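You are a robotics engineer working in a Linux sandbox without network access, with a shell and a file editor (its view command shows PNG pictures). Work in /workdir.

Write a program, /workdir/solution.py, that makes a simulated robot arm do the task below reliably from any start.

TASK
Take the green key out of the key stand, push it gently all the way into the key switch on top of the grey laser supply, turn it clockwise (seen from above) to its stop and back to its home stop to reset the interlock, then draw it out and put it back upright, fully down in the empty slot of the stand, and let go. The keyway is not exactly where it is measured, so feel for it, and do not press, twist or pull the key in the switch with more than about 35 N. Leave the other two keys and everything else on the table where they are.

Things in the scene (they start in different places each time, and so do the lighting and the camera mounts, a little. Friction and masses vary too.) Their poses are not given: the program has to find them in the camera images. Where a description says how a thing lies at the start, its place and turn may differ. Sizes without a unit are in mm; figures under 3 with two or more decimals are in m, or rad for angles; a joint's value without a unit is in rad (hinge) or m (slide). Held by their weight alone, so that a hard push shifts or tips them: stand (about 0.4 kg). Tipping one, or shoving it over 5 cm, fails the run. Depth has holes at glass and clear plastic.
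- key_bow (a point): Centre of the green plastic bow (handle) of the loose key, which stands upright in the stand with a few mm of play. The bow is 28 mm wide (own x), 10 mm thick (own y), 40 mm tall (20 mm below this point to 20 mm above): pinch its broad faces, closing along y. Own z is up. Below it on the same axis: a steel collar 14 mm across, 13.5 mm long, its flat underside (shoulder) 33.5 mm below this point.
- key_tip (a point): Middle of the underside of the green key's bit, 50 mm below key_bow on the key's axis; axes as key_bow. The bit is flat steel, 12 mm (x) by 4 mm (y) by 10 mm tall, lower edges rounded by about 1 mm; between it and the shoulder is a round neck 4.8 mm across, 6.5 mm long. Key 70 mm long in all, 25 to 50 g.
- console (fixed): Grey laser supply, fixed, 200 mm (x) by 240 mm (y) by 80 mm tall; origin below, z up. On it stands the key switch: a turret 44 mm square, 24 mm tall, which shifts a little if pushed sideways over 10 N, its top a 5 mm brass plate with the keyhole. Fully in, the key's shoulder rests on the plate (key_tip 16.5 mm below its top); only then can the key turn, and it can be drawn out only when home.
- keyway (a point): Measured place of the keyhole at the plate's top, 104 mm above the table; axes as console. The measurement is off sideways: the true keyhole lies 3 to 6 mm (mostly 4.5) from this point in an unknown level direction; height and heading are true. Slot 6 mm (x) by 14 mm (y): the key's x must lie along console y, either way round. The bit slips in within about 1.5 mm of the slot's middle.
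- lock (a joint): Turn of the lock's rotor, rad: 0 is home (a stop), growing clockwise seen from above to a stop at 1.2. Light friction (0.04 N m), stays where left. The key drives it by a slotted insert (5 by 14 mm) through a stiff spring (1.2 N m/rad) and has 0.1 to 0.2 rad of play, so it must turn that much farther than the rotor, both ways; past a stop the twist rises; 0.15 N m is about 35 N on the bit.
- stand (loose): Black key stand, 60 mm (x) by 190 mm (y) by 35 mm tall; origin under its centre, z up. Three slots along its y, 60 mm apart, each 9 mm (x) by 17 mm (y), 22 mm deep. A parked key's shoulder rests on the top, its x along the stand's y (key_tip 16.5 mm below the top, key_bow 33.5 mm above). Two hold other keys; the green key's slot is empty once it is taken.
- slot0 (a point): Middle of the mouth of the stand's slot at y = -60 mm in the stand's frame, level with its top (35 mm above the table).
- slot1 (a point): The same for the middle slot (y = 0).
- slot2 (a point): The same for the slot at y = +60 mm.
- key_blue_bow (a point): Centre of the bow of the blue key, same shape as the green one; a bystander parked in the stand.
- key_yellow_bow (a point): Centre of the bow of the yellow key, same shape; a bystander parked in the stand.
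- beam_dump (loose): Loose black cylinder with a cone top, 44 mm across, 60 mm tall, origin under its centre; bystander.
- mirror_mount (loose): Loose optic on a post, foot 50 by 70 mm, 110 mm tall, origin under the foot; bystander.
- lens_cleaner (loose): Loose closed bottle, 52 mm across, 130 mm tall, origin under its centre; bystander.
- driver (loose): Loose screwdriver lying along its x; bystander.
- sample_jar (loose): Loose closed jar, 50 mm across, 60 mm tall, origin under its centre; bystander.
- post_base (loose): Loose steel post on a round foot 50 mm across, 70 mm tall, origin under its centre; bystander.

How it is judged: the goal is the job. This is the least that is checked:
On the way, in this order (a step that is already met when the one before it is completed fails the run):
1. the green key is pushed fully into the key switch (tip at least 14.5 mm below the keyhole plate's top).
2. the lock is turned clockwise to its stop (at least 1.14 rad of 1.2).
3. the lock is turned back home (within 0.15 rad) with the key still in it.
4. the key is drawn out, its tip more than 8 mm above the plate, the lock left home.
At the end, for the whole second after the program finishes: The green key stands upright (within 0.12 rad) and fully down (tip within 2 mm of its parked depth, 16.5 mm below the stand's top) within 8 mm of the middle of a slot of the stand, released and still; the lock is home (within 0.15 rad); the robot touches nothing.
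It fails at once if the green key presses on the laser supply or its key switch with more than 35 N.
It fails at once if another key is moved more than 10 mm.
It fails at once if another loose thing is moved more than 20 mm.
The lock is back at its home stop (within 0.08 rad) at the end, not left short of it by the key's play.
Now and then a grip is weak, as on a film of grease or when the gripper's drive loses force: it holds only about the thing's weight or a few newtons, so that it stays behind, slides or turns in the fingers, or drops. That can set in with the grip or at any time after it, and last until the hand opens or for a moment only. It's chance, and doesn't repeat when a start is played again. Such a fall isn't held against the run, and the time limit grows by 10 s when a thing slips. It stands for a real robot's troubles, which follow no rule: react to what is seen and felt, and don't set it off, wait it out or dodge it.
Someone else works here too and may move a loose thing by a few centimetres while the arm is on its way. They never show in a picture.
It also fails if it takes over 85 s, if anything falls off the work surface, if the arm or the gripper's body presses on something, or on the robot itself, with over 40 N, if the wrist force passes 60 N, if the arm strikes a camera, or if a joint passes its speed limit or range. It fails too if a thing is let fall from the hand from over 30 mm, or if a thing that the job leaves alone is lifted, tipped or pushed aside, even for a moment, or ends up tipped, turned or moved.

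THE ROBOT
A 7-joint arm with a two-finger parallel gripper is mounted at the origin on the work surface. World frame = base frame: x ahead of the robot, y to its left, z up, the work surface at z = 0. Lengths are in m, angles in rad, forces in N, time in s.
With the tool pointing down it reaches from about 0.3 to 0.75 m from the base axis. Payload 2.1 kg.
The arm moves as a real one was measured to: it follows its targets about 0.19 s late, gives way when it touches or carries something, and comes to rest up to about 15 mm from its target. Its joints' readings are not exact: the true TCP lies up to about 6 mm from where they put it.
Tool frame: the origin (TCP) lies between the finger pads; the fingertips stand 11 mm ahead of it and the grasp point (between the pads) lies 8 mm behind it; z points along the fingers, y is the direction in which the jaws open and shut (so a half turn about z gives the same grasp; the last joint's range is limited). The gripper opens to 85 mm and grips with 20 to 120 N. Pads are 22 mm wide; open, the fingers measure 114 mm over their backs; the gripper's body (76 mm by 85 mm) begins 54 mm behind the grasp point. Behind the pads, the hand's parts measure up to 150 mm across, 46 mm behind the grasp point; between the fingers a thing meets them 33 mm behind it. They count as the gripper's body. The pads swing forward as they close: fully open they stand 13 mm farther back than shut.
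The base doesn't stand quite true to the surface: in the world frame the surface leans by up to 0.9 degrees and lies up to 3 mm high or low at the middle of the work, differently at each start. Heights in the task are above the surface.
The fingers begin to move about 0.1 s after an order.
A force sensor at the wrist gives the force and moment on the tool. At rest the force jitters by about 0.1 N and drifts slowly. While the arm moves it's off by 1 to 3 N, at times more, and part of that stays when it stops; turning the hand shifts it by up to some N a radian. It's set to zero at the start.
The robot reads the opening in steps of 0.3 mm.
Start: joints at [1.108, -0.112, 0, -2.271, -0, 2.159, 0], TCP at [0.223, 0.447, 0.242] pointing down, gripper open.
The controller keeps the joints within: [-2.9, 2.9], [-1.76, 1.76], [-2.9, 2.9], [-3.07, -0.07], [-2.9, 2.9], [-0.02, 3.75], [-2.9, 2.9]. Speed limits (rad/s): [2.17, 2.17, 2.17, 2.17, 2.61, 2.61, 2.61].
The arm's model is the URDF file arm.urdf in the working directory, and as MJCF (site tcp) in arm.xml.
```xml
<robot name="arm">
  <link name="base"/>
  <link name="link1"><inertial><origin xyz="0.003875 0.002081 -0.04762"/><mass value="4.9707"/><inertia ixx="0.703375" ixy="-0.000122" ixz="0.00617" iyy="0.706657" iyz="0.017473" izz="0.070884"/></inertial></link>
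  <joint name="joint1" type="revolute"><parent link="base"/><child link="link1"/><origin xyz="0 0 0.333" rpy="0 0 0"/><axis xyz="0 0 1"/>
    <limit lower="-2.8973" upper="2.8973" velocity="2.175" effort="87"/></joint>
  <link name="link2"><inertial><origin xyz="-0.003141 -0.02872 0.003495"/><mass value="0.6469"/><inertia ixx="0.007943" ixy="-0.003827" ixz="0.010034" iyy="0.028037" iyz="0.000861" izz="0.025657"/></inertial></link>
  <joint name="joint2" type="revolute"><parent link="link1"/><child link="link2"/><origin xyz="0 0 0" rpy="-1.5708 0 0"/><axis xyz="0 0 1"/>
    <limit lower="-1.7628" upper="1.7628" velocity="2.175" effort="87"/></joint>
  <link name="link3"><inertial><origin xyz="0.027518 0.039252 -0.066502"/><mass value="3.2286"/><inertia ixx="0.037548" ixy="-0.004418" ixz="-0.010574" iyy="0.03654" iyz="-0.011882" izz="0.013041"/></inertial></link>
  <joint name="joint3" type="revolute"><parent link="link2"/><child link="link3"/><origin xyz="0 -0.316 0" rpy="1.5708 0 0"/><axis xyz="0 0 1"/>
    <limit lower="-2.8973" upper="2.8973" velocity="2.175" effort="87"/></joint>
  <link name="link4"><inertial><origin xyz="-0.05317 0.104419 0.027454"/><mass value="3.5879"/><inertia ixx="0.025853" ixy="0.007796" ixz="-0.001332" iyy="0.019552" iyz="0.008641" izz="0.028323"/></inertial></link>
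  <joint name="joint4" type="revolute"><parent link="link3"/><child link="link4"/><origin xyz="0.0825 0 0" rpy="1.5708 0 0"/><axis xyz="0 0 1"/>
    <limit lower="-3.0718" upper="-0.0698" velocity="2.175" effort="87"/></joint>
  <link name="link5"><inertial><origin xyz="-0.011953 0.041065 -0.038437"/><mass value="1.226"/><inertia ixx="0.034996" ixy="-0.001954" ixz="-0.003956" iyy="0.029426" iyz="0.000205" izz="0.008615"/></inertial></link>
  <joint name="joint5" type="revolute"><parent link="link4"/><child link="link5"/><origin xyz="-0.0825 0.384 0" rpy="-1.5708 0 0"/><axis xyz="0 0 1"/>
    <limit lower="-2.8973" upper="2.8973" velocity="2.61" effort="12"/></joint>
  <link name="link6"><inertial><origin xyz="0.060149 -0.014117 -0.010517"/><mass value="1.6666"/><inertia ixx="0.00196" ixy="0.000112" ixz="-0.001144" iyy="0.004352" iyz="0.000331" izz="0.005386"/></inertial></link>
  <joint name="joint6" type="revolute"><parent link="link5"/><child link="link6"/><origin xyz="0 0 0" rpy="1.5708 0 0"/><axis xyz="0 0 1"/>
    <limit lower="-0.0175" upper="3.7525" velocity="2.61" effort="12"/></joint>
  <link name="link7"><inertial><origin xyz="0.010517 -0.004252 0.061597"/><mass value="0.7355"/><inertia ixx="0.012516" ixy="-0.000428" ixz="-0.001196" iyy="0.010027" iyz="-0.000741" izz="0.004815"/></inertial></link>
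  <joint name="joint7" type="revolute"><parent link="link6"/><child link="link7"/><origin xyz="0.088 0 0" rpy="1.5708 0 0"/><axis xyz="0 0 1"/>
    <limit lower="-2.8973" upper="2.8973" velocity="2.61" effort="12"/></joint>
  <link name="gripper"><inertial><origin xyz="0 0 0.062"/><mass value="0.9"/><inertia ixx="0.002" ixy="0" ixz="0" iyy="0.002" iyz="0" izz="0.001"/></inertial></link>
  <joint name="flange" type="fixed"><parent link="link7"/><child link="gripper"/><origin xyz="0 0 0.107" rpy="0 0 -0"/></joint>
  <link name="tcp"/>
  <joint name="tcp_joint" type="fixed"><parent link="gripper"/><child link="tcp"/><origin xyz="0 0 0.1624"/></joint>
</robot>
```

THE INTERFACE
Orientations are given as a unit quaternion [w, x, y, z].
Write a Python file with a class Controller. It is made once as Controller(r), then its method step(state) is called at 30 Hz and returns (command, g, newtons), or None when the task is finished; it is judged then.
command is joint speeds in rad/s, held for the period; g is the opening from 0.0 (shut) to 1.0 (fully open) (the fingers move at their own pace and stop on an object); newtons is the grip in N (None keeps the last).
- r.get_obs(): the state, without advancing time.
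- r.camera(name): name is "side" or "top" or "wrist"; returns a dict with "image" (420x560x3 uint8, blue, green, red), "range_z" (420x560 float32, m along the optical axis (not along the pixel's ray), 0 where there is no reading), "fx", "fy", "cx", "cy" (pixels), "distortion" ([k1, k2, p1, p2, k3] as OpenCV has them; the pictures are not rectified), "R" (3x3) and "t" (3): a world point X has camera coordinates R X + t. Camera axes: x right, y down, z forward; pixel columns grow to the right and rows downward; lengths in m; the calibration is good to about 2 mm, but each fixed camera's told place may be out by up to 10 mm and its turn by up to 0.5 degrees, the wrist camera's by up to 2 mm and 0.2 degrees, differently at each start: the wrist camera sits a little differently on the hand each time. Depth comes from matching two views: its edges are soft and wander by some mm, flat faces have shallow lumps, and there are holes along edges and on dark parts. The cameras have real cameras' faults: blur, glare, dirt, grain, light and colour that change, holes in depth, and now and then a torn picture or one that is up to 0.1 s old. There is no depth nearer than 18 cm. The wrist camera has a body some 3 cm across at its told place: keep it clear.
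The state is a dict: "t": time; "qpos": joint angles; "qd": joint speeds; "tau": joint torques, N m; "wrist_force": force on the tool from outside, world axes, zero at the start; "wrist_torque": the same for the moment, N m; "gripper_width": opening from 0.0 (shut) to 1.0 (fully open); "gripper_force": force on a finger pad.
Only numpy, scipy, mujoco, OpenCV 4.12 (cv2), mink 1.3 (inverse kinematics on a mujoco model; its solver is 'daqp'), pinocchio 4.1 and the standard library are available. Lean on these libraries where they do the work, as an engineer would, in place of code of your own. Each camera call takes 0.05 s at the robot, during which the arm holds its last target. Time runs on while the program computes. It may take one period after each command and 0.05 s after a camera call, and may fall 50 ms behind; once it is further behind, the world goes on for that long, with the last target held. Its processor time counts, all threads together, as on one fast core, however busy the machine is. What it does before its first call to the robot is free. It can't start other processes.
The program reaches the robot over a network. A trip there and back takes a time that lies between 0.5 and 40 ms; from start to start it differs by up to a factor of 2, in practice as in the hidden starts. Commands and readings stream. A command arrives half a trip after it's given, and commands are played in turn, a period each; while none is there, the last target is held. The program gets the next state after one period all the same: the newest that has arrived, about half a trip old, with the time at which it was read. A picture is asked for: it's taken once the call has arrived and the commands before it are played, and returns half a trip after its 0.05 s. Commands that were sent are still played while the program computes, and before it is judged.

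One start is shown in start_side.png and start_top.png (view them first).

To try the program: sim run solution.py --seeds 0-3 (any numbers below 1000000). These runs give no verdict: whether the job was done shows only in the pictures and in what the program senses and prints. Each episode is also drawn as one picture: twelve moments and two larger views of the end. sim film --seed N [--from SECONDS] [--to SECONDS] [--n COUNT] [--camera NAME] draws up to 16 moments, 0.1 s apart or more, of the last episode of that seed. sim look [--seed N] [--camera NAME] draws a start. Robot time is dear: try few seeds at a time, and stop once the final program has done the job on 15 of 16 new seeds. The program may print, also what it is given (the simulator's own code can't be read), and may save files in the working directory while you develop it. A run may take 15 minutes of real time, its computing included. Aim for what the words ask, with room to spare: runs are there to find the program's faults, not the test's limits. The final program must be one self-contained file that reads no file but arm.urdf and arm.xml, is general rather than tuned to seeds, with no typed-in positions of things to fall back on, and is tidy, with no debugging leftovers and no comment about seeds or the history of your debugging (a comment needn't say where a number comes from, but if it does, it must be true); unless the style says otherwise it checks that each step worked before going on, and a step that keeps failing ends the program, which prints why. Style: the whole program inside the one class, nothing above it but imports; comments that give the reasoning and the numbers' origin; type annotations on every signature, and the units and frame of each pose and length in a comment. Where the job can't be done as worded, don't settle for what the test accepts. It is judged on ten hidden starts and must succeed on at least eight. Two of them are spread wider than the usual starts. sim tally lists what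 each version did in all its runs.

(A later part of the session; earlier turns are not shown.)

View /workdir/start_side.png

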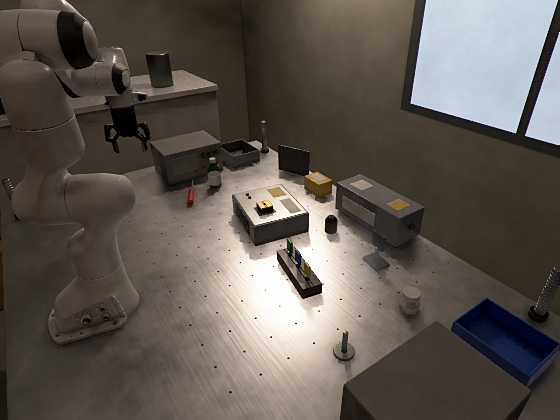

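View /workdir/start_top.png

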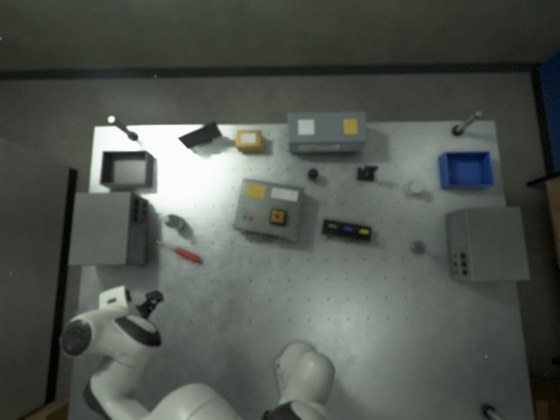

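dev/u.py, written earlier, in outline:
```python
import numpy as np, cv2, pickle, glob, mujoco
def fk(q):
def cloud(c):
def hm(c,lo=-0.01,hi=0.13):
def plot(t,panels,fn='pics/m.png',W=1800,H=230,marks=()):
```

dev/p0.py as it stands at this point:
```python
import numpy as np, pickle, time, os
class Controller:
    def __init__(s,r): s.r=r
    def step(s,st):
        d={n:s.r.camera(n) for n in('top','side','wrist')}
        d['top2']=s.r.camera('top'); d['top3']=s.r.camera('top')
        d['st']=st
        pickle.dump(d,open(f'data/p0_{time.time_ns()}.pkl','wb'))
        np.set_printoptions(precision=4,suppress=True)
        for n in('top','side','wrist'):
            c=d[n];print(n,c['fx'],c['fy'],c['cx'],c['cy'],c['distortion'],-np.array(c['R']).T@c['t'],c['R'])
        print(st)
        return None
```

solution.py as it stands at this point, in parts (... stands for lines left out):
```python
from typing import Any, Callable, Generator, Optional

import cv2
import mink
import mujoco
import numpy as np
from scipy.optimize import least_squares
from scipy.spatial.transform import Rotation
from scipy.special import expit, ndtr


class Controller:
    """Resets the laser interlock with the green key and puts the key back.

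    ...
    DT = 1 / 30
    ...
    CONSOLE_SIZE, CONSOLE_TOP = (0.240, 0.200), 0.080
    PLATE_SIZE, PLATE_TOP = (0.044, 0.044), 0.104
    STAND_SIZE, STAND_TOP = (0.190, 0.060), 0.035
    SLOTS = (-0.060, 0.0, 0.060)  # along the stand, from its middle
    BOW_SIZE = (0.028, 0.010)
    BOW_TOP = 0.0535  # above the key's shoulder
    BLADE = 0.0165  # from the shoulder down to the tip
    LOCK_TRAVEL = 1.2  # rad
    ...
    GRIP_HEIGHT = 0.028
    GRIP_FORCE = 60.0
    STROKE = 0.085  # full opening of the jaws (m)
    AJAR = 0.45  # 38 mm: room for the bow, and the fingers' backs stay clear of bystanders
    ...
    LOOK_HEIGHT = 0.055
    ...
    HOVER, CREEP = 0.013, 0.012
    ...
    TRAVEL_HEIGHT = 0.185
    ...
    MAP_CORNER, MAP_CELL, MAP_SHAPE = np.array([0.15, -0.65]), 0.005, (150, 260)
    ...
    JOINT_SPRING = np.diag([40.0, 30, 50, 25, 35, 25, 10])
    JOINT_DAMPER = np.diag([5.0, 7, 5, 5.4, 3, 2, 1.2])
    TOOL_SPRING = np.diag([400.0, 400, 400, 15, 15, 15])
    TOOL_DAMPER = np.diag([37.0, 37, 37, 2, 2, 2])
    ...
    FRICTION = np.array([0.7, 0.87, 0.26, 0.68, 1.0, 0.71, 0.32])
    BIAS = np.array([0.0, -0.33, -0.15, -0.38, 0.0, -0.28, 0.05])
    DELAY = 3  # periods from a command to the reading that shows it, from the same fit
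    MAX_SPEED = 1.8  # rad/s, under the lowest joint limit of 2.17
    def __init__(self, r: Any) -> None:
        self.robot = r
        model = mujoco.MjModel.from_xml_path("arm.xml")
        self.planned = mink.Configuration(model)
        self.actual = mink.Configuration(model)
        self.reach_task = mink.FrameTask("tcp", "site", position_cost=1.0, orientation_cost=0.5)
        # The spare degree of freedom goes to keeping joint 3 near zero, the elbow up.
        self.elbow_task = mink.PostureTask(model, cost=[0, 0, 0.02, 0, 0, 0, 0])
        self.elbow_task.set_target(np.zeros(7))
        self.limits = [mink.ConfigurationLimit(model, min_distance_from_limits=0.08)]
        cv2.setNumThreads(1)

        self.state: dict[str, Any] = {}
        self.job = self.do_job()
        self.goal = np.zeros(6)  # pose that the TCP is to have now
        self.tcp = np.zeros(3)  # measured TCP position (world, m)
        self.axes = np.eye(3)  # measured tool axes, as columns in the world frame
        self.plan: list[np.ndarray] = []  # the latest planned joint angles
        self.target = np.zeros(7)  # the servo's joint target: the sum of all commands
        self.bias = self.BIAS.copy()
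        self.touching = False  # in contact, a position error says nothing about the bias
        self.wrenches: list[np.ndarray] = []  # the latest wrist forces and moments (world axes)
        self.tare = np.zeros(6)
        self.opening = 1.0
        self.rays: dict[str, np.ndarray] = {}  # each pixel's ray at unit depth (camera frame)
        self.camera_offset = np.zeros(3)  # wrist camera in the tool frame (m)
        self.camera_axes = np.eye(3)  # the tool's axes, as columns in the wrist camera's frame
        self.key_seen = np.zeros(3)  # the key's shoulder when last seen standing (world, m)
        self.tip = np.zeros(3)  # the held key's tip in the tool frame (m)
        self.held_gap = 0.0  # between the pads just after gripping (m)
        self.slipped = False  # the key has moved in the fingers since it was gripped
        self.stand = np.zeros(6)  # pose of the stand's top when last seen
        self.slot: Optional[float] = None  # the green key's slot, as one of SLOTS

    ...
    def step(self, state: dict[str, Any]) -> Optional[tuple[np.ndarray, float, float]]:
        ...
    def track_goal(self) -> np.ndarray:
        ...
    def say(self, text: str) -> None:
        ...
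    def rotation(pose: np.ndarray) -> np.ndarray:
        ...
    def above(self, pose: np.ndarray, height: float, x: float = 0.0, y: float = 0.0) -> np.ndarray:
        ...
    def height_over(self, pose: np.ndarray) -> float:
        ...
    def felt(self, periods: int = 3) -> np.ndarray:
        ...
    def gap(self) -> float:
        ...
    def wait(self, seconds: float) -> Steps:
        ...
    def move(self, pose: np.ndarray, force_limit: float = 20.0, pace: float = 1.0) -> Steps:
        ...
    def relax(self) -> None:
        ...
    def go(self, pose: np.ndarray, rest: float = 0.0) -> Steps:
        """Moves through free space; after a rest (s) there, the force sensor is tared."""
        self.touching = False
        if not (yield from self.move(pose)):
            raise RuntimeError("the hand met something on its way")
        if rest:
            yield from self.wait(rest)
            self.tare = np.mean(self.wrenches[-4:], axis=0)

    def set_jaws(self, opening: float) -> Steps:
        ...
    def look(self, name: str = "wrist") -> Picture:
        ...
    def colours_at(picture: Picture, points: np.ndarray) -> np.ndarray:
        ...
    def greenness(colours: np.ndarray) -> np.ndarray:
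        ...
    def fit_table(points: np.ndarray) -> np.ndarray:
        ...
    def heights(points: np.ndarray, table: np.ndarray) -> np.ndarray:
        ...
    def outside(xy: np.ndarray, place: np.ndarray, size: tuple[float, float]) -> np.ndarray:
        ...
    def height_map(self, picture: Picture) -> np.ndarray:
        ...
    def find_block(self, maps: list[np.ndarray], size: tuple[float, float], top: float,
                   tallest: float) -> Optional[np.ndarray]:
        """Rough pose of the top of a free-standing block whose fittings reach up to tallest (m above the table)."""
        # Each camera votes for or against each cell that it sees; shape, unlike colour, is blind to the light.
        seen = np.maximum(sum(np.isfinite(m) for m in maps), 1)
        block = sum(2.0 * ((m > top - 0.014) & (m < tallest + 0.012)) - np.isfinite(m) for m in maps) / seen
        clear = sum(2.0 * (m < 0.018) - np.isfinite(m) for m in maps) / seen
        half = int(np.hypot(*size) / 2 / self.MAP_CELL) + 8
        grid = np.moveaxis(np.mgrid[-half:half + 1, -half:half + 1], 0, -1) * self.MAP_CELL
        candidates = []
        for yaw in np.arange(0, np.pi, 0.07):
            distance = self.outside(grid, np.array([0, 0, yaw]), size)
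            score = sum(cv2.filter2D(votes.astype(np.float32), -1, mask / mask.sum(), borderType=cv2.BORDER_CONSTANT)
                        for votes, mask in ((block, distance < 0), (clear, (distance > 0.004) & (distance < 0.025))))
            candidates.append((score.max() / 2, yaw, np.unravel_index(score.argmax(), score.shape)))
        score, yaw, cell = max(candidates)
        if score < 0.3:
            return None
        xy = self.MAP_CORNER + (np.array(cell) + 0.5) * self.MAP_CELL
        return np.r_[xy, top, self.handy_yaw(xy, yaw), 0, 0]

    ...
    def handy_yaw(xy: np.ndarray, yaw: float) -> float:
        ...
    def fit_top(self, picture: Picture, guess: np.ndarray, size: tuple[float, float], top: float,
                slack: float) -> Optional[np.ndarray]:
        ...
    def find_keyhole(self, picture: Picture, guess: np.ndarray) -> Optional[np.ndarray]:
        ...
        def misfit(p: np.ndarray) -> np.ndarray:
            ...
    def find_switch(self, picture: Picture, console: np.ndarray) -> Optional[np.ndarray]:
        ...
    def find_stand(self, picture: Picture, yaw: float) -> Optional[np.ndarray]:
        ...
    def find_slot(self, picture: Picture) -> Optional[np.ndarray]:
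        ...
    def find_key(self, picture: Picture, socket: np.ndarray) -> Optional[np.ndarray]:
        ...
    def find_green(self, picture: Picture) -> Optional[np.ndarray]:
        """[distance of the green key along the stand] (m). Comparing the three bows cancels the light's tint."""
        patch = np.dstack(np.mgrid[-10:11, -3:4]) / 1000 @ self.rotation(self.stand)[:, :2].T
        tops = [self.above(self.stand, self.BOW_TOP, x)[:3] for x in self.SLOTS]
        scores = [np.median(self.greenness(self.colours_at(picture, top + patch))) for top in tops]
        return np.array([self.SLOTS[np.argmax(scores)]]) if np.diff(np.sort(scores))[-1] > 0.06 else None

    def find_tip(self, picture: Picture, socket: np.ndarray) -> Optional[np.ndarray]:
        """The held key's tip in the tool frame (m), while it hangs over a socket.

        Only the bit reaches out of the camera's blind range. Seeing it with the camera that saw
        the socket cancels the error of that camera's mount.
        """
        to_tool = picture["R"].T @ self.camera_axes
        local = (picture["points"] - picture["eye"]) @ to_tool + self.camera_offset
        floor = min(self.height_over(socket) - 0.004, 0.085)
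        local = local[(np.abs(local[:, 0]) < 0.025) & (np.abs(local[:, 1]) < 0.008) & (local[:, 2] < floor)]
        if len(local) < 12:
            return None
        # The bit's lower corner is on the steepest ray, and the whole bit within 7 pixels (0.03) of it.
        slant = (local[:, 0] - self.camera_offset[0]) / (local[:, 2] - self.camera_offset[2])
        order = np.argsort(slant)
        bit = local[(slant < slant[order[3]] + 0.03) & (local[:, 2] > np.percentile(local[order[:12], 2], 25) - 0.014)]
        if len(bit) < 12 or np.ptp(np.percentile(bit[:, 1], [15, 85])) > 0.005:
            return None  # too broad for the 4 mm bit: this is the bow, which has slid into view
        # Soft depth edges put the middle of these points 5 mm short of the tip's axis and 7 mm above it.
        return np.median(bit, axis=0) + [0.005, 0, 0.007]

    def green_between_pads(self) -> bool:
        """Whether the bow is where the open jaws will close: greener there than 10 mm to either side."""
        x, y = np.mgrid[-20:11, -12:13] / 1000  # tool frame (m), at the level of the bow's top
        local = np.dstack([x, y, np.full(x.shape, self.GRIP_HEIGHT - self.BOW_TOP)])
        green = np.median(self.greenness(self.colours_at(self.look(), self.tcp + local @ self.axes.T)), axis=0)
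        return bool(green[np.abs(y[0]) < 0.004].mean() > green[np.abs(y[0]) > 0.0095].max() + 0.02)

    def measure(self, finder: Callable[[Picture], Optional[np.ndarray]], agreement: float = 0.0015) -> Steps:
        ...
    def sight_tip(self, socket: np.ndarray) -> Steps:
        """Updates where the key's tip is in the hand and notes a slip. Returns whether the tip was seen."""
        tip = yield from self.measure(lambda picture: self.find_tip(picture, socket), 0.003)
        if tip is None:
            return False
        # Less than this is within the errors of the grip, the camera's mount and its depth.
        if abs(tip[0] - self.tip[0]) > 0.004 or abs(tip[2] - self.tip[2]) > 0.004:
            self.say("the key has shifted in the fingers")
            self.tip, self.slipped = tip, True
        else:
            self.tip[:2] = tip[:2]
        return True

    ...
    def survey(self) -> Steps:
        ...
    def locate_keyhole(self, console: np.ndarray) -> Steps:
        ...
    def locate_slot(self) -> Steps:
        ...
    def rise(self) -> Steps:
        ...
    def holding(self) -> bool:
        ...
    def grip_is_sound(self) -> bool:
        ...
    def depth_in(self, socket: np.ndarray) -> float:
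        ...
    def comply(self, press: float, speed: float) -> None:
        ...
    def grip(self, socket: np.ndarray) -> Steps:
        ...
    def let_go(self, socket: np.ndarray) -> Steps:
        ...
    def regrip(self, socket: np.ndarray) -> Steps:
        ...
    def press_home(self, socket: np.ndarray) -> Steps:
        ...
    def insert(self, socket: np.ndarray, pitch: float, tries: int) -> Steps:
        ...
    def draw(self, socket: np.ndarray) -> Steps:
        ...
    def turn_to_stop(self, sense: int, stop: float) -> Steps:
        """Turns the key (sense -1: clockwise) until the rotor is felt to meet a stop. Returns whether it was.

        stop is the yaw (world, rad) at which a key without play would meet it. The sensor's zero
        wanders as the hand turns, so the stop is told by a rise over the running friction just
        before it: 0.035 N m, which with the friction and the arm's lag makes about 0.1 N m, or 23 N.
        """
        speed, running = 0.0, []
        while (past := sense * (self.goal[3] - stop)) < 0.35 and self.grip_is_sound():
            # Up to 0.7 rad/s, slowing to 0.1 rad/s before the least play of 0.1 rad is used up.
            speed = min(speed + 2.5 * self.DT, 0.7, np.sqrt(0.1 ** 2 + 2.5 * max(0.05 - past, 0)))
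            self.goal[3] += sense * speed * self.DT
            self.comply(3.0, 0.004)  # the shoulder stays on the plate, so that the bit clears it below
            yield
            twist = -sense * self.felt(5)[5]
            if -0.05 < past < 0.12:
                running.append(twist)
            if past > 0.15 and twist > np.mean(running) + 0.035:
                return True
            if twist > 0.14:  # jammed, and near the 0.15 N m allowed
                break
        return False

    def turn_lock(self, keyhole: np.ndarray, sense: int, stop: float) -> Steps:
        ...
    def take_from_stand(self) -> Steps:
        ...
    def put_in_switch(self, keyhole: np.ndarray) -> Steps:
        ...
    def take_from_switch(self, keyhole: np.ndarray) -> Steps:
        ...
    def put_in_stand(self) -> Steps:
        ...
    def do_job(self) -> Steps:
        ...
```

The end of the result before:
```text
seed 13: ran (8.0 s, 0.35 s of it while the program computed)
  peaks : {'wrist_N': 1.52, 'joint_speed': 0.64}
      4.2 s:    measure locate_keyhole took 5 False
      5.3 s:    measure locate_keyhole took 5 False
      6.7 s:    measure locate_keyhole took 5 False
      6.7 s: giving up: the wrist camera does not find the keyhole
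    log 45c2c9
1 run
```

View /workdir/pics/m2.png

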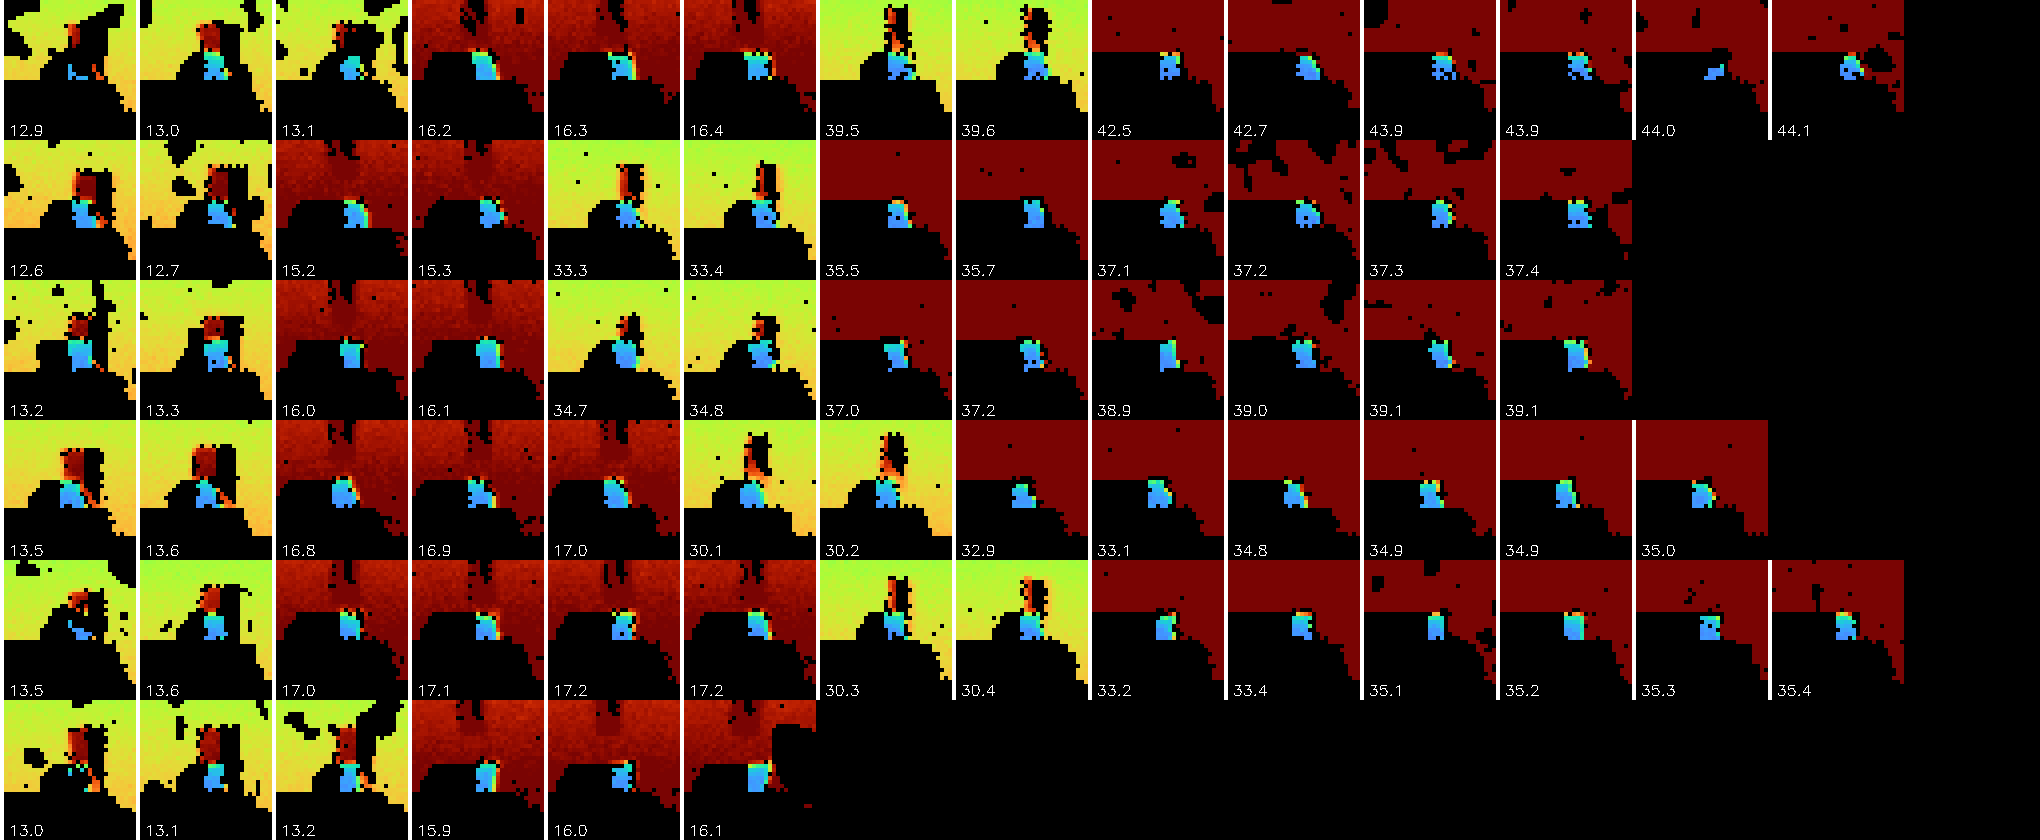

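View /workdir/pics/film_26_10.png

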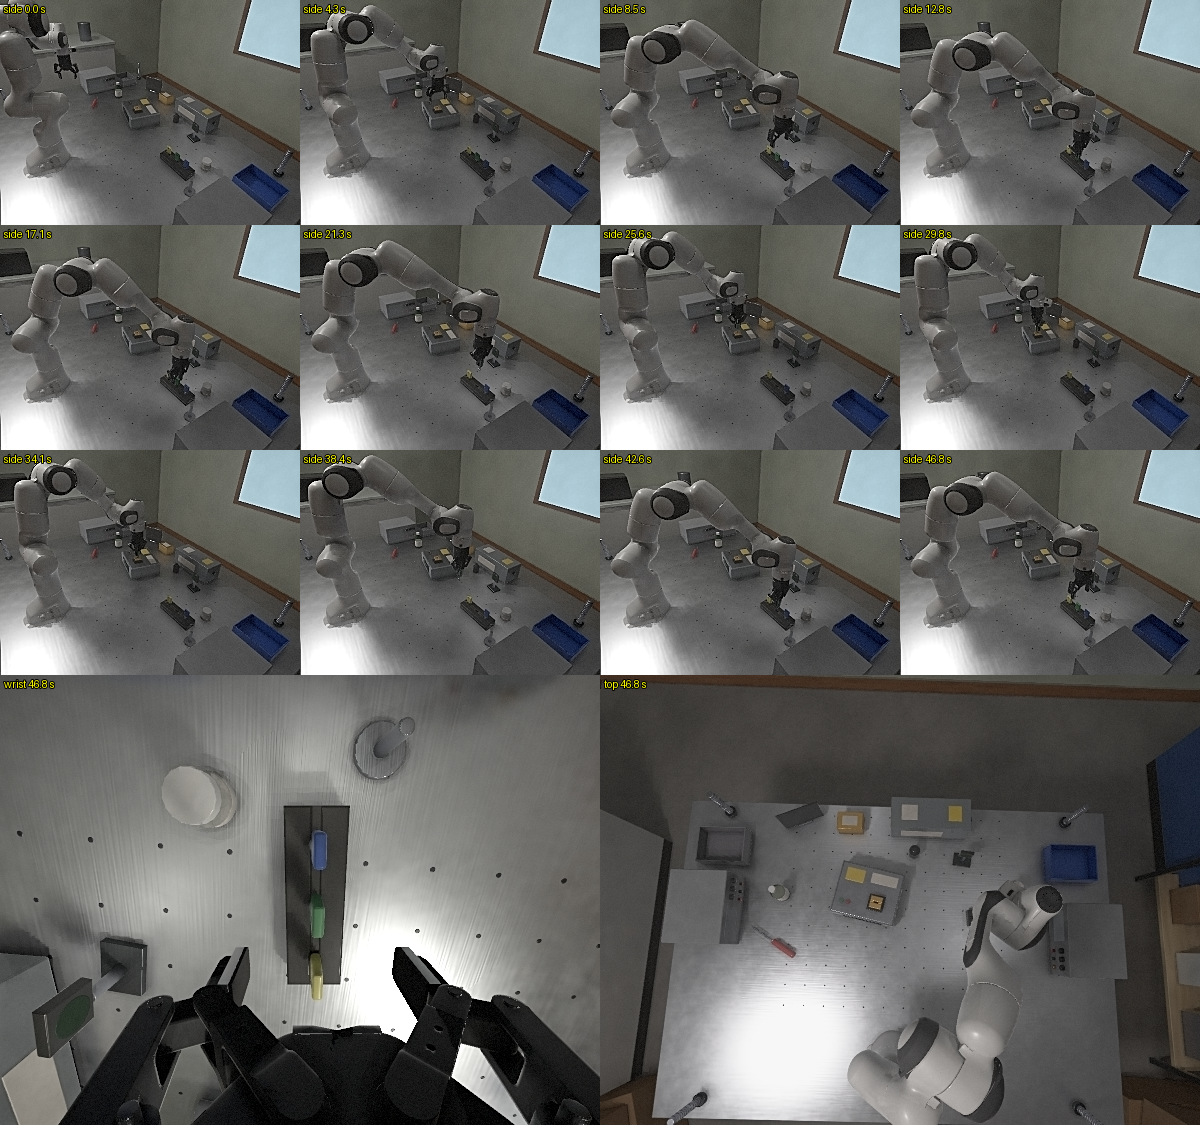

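```bash
cd /workdir; cat > dev/b2.py <<'E'
from u import *
import sys;sys.path.insert(0,'.')
from scipy.spatial import cKDTree
from solution import Controller
Rc=np.array([[0.0004,0.9518,0.3067],[-1,.0001,.0008],[.0007,-.3067,.9518]])
for i in '2189327487 2189327492 2189534165 2190104713 2190222490 2190267426'.split():
    log,pics=load(i);G=[];t0=-9
    for fn,n,c,s,g in pics:
        if n=='wrist' and s['gripper_width']<.2:
            R=c['R'].T@Rc.T;p=c['eye']-R@[-.0783,.0135,-.1321]
            X=(cloud(c)[c['range_z']>0]-p)@R*1e3;z=g[2];fl=53 if (z<.115 or .16<z<.178) else 77
            X=X[(abs(X[:,1])<8)&(abs(X[:,0])<25)&(X[:,2]<fl)]
            if s['t']-t0>.5:G.append([s['t']])
            G[-1].append(X);t0=s['t']
    for t,*g in G:
        X=np.vstack(g);n=cKDTree(X).query_ball_point(X,2,return_length=True);Y=X[n>=max(4,.3*n.max())]
        print(i,round(t,1),len(g),len(X),len(Y),n.max(),np.median(Y,0).round(1),Y.mean(0).round(1),Y[:,2].max().round(1),np.ptp(np.percentile(Y[:,1],[15,85])).round(1))
class R:
    def camera(s,n):return s.c
r=R();C=Controller(r)
def L(c,n='wrist'):r.c=c;return C.look(n)
log,pics=load('45c2c9')
maps=[C.height_map(L(pics[k][2],pics[k][1])) for k in(1,2)];con=C.find_block(maps,C.CONSOLE_SIZE,.08,.104);print(con)
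cv2.imwrite('pics/m.png',np.vstack([np.hstack([pics[k][2]['image'] for k in(1,2,3)]),np.hstack([hm(pics[k][2]) for k in(1,2,3)])]))
E
python dev/b2.py
```

View /workdir/pics/m.png

```text
2189327487 12.9 3 63 53 26 [-4.9 -0.  37.7] [-4.8 -0.1 38.8] 44.3 2.8
2189327487 16.2 3 116 51 37 [-5.1  0.  37.5] [-4.9  0.2 38.1] 44.8 2.3
2189327487 39.5 2 66 39 25 [-6.3 -0.6 35.7] [-6.2 -0.5 36.2] 42.2 2.3
2189327487 42.5 2 55 35 28 [-6.  -0.6 34.8] [-6.1 -0.5 35.3] 38.5 2.4
2189327487 43.9 4 83 57 39 [-6.  -0.6 34.9] [-5.9 -0.6 35.6] 44.2 1.9
2189327492 12.6 2 58 42 29 [-4.5 -0.8 35.7] [-4.3 -0.8 36.2] 40.1 2.2
2189327492 15.2 2 74 40 27 [-4.3 -0.6 36.1] [-4.2 -0.6 36.4] 40.0 2.3
2189327492 33.3 2 61 44 26 [-4.8 -0.8 35.3] [-4.5 -0.9 35.9] 40.2 2.3
2189327492 35.5 2 62 43 28 [-4.5 -0.6 35. ] [-4.4 -0.6 35.6] 39.2 2.0
2189327492 37.1 4 122 83 54 [-4.7 -0.6 35.2] [-4.4 -0.6 35.7] 40.1 2.2
2189534165 13.2 2 75 57 26 [-4.3 -0.3 37. ] [-4.  -0.4 37.4] 42.0 2.5
2189534165 16.0 2 74 49 22 [-4.2 -0.2 36.7] [-4.  -0.3 37.5] 43.8 2.3
2189534165 34.7 2 71 49 28 [-4.7 -0.6 35.5] [-4.5 -0.5 36.1] 41.3 2.1
2189534165 37.0 2 63 43 23 [-4.3  0.  36.1] [-4.2 -0.1 36.6] 41.7 1.9
2189534165 38.9 4 125 86 49 [-4.5 -0.2 35.4] [-4.3 -0.3 36.2] 40.9 2.3
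2190104713 13.5 2 61 42 26 [-4.4  1.6 35.7] [-4.2  1.6 36.5] 40.6 2.5
2190104713 16.8 3 125 70 41 [-4.5  1.6 35.8] [-4.3  1.6 36.4] 40.2 2.7
2190104713 30.1 2 64 48 28 [-4.4  1.6 36. ] [-4.1  1.5 36.5] 40.2 2.4
2190104713 32.9 2 62 39 31 [-3.9  1.6 35.4] [-4.   1.6 35.8] 39.2 2.1
2190104713 34.8 4 122 65 52 [-4.3  1.7 35.7] [-4.1  1.9 36.1] 40.7 2.2
2190222490 13.5 2 40 31 19 [-5.5  0.1 36.3] [-5.4 -0.1 36.5] 39.6 2.3
2190222490 17.0 4 144 73 43 [-5.7  0.1 36.7] [-5.6  0.3 37.2] 41.8 2.4
2190222490 30.3 2 60 47 17 [-5.7  0.1 37.7] [-5.6 -0.  38.1] 44.7 2.7
2190222490 33.2 2 57 35 22 [-5.6  0.2 35.6] [-5.5  0.3 36.7] 41.2 2.3
2190222490 35.1 4 105 74 43 [-5.6  0.3 36. ] [-5.5  0.4 36.7] 44.6 2.3
2190267426 13.0 3 62 42 27 [-3.7  0.1 36. ] [-3.6  0.2 36.6] 40.7 2.5
2190267426 15.9 3 113 56 37 [-4.   0.2 35.7] [-3.7  0.3 36.2] 40.0 2.2
[0.6325 0.3325 0.08   3.01   0.     0.    ]
```

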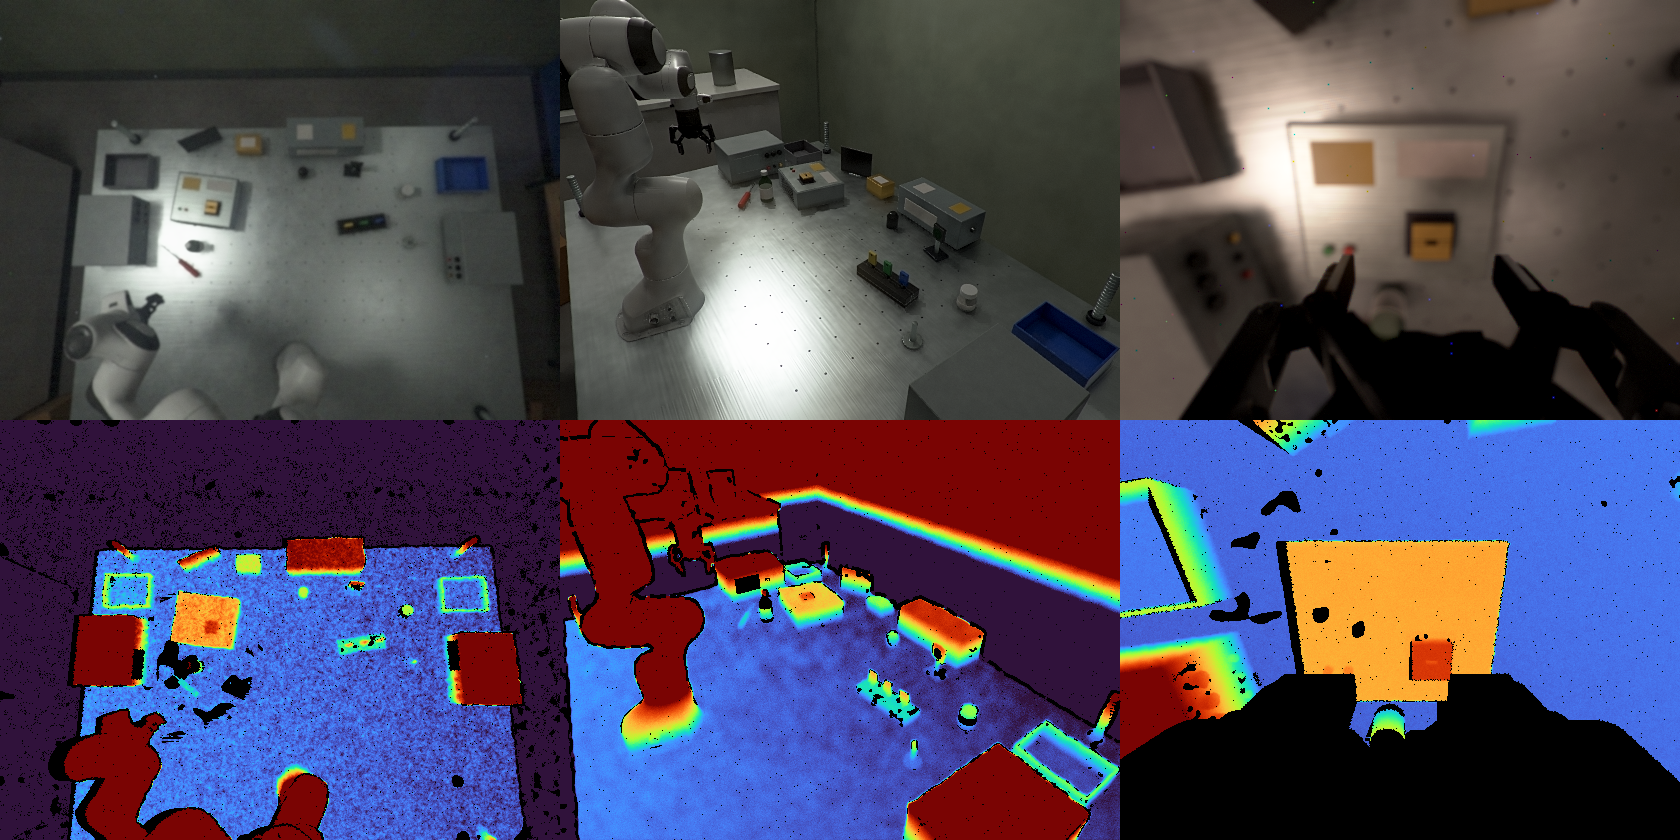

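```bash
cd /workdir; python - <<'E'
s=open('solution.py').read()
def rep(a,b):
    global s
    assert s.count(a)==1,a
    s=s.replace(a,b)
rep('''        clear = sum(2.0 * (m < 0.018) - np.isfinite(m) for m in maps) / seen
''','''        # Anything raised just around the outline counts against it, so part of a larger thing does not match.
        raised = sum(-2.0 * (m > top / 2) for m in maps) / seen
''')
rep("(clear, (distance > 0.004) & (distance < 0.025))","(raised, np.abs(distance - 0.018) < 0.01)")
rep("score.max() / 2","score.max()");rep("score < 0.3:","score < 0.2:")
a=s.index("    def find_tip");b=s.index("    def green_between")
s=s[:a]+'''    def find_tip(self, socket: np.ndarray) -> Steps:
        """Returns the held key's tip in the tool frame (m) while it hangs over a socket, or None.

        Only the bit reaches out of the camera's blind range. Seeing it with the camera that saw
        the socket cancels the error of that camera's mount.
        """
        floor = min(self.height_over(socket) - 0.004, 0.085)
        points = np.empty((0, 3))
        for count in range(1, 7):  # the bit is some 25 pixels with holes, so pictures are pooled
            picture = self.look()
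            yield
            local = (picture["points"] - picture["eye"]) @ (picture["R"].T @ self.camera_axes) + self.camera_offset
            points = np.r_[points, local[np.all(np.abs(local) < [0.025, 0.008, floor], axis=1)]]
            if count < 2 or len(points) < 30:
                continue
            # Edge pixels fly off along their rays and have few neighbours.
            crowd = KDTree(points).query_ball_point(points, 0.002, return_length=True)
            bit = points[crowd >= max(4, 0.3 * crowd.max())]
            # A patch broader than the 4 mm bit is the bow, which has slid into view.
            if len(bit) >= 30 and np.ptp(np.percentile(bit[:, 1], [15, 85])) < 0.0045:
                # The middle of what is seen lies 5.3 mm from the key's axis and 9 mm above its tip (measured).
                return np.median(bit, axis=0) + [0.0053, 0, 0.009]
        return None

'''+s[b:]
rep("yield from self.measure(lambda picture: self.find_tip(picture, socket), 0.003)","yield from self.find_tip(socket)")
rep("from scipy.spatial.transform","from scipy.spatial import KDTree\nfrom scipy.spatial.transform")
rep('''            self.tare = np.mean(self.wrenches[-4:], axis=0)
''','''            self.tare, self.tare_yaw = np.mean(self.wrenches[-4:], axis=0), self.goal[3]
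''')
rep('''        self.tare = np.zeros(6)
''','''        self.tare = np.zeros(6)
        self.tare_yaw = 0.0  # the tool's heading at the last tare (world, rad)
''')
rep('''            if twist > 0.14:  # jammed, and near the 0.15 N m allowed
''','''            # Jammed: near the 0.15 N m allowed, even if the zero has wandered by 0.07 N m a radian.
            if twist > 0.13 + 0.07 * abs(self.goal[3] - self.tare_yaw):
''')
open('solution.py','w').write(s)
E
sed -i "/top2/d; /for n in('top','side','wrist'):$/d; /c=d\[n\]/d; /print(st)/d" dev/p0.py; sim run dev/p0.py --seeds 100-123 | tail -1
cat > dev/b3.py <<'E'
from u import *
src=open('solution.py').read().replace("        score, yaw, cell = max(candidates)","        score, yaw, cell = max(candidates);self.cand=candidates").replace("            candidates.append((score.max()","            self.S.append(score);candidates.append((score.max()")
exec(src)
class R:
    def camera(s,n):return s.d[n]
r=R();C=Controller(r);T=[]
ds=[pickle.load(open(f,'rb')) for f in sorted(glob.glob('data/p0_*'))]+[{p[1]:p[2] for p in load('45c2c9')[1][:3]}]
for d in ds:
    r.d=d;maps=[C.height_map(C.look(n)) for n in('top','side')];o=[];im=d['top']['image'].copy()
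    for a in((C.CONSOLE_SIZE,.08,.104),(C.STAND_SIZE,.035,.0885)):
        C.S=[];p=C.find_block(maps,*a);sc,y,c=max(C.cand);S=np.array(C.S);k=int(round(y/.07));q=S[(k+22)%45][max(c[0]-8,0):c[0]+8,c[1]-8:c[1]+8].max();S[:,max(c[0]-25,0):c[0]+25,max(c[1]-25,0):c[1]+25]=-9
        o+=[p[[0,1,3]],np.array([sc,q,S.max()]).round(2)]
        P=np.array([C.above(p,0,i*a[0][0]/2,j*a[0][1]/2)[:3] for i,j in((1,1),(1,-1),(-1,-1),(-1,1))])@d['top']['R'].T+d['top']['t'];cv2.polylines(im,[(P[:,:2]/P[:,2:]*303.8+[295,212.7]).astype('i4')],True,(0,0,255))
    print(*o);T.append(im[100:310,120:460])
T.append(T[0]*0);cv2.imwrite('pics/m.png',np.vstack([np.hstack(T[i:i+5]) for i in range(0,30,5)]))
E
python dev/b3.py
```

View /workdir/pics/m.png

```text
24 run
[0.5175 0.3525 1.82  ] [ 0.71  0.24 -0.11] [ 0.5675 -0.2775  1.33  ] [ 0.71 -0.66  0.15]
[0.6125 0.1125 1.61  ] [ 0.87  0.41 -0.07] [ 0.5225 -0.1825  1.75  ] [ 0.82 -0.64  0.22]
[0.4875 0.0875 1.33  ] [ 0.88  0.28 -0.07] [ 0.6325 -0.1775  1.61  ] [ 0.84 -0.68  0.27]
[0.6725 0.1725 1.26  ] [ 0.79  0.24 -0.1 ] [ 0.5925 -0.2325  1.54  ] [ 0.83 -0.66  0.23]
[0.4625 0.2625 1.47  ] [ 0.77  0.25 -0.1 ] [ 0.4775 -0.2025  1.75  ] [ 0.77 -0.66  0.23]
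[0.5275 0.2925 1.61  ] [ 0.84  0.35 -0.11] [ 0.5325 -0.2525  1.61  ] [ 0.9  -0.68  0.21]
[0.5025 0.2975 1.82  ] [ 0.79  0.34 -0.12] [ 0.4125 -0.1675  1.33  ] [ 0.87 -0.63  0.22]
[0.6425 0.2725 1.26  ] [ 0.85  0.31 -0.12] [ 0.5875 -0.3225  1.26  ] [ 0.82 -0.67  0.24]
[0.6075 0.0825 1.54  ] [ 0.87  0.36 -0.08] [ 0.6725 -0.1825  1.4   ] [ 0.82 -0.64  0.24]
[0.5675 0.2275 1.33  ] [ 0.87  0.27 -0.09] [ 0.5925 -0.1075  1.61  ] [ 0.86 -0.66  0.25]
[0.6275 0.2125 1.54  ] [ 0.55  0.3  -0.09] [ 0.4375 -0.3275  1.47  ] [ 0.87 -0.68  0.2 ]
[0.6025 0.1175 1.68  ] [ 0.83  0.33 -0.12] [ 0.4375 -0.1675  1.89  ] [ 0.81 -0.61  0.19]
[0.5425 0.2575 1.47  ] [ 0.86  0.31 -0.08] [ 0.4875 -0.2325  1.89  ] [ 0.81 -0.61  0.31]
[0.5825 0.1475 1.61  ] [ 0.75  0.33 -0.09] [ 0.5325 -0.1625  1.54  ] [ 0.66 -0.57  0.19]
[0.5125 0.2875 1.47  ] [ 0.82  0.27 -0.05] [ 0.5025 -0.3825  1.33  ] [ 0.76 -0.6   0.21]
[0.4675 0.1175 1.68  ] [ 0.87  0.3  -0.06] [ 0.4125 -0.2975  1.33  ] [ 0.78 -0.57  0.26]
[0.5175 0.2775 1.26  ] [ 0.7   0.21 -0.08] [ 0.4175 -0.0825  1.33  ] [ 0.81 -0.68  0.16]
[0.6525 0.2775 1.68  ] [ 0.77  0.24 -0.09] [ 0.4475 -0.3275  1.75  ] [ 0.74 -0.67  0.24]
[0.5825 0.1525 1.61  ] [ 0.75  0.36 -0.09] [ 0.5525 -0.2725  1.75  ] [ 0.82 -0.64  0.23]
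[0.5525 0.1825 1.75  ] [ 0.77  0.31 -0.1 ] [ 0.4675 -0.2425  1.47  ] [ 0.61 -0.73  0.18]
[0.5225 0.3575 1.82  ] [ 0.73  0.3  -0.08] [ 0.6125 -0.0875  1.68  ] [ 0.83 -0.32  0.19]
[0.5375 0.1675 1.54  ] [ 0.81  0.26 -0.1 ] [ 0.5325 -0.3075  1.82  ] [ 0.84 -0.64  0.27]
[0.5175 0.3575 1.4   ] [ 0.75  0.28 -0.07] [ 0.6025 -0.1225  1.82  ] [ 0.8  -0.34  0.21]
[0.6625 0.2325 1.4   ] [ 0.85  0.3  -0.11] [ 0.5625 -0.2225  1.61  ] [ 0.87 -0.68  0.27]
[0.5025 0.0475 1.68  ] [ 0.83  0.3  -0.07] [ 0.5625 -0.3125  1.54  ] [ 0.77 -0.63  0.21]
[0.5225 0.0925 1.61  ] [ 0.81  0.29 -0.12] [ 0.5575 -0.3025  1.89  ] [ 0.64 -0.65  0.18]
[0.6175 0.1925 1.4   ] [ 0.74  0.39 -0.07] [ 0.4425 -0.2125  1.54  ] [ 0.65 -0.7   0.26]
[0.5675 0.2475 1.4   ] [ 0.78  0.29 -0.09] [ 0.5525 -0.2975  1.47  ] [ 0.88 -0.68  0.2 ]
[0.6275 0.3575 1.4   ] [ 0.67  0.28 -0.09] [ 0.5325 -0.2575  1.68  ] [ 0.6  -0.64  0.22]
```

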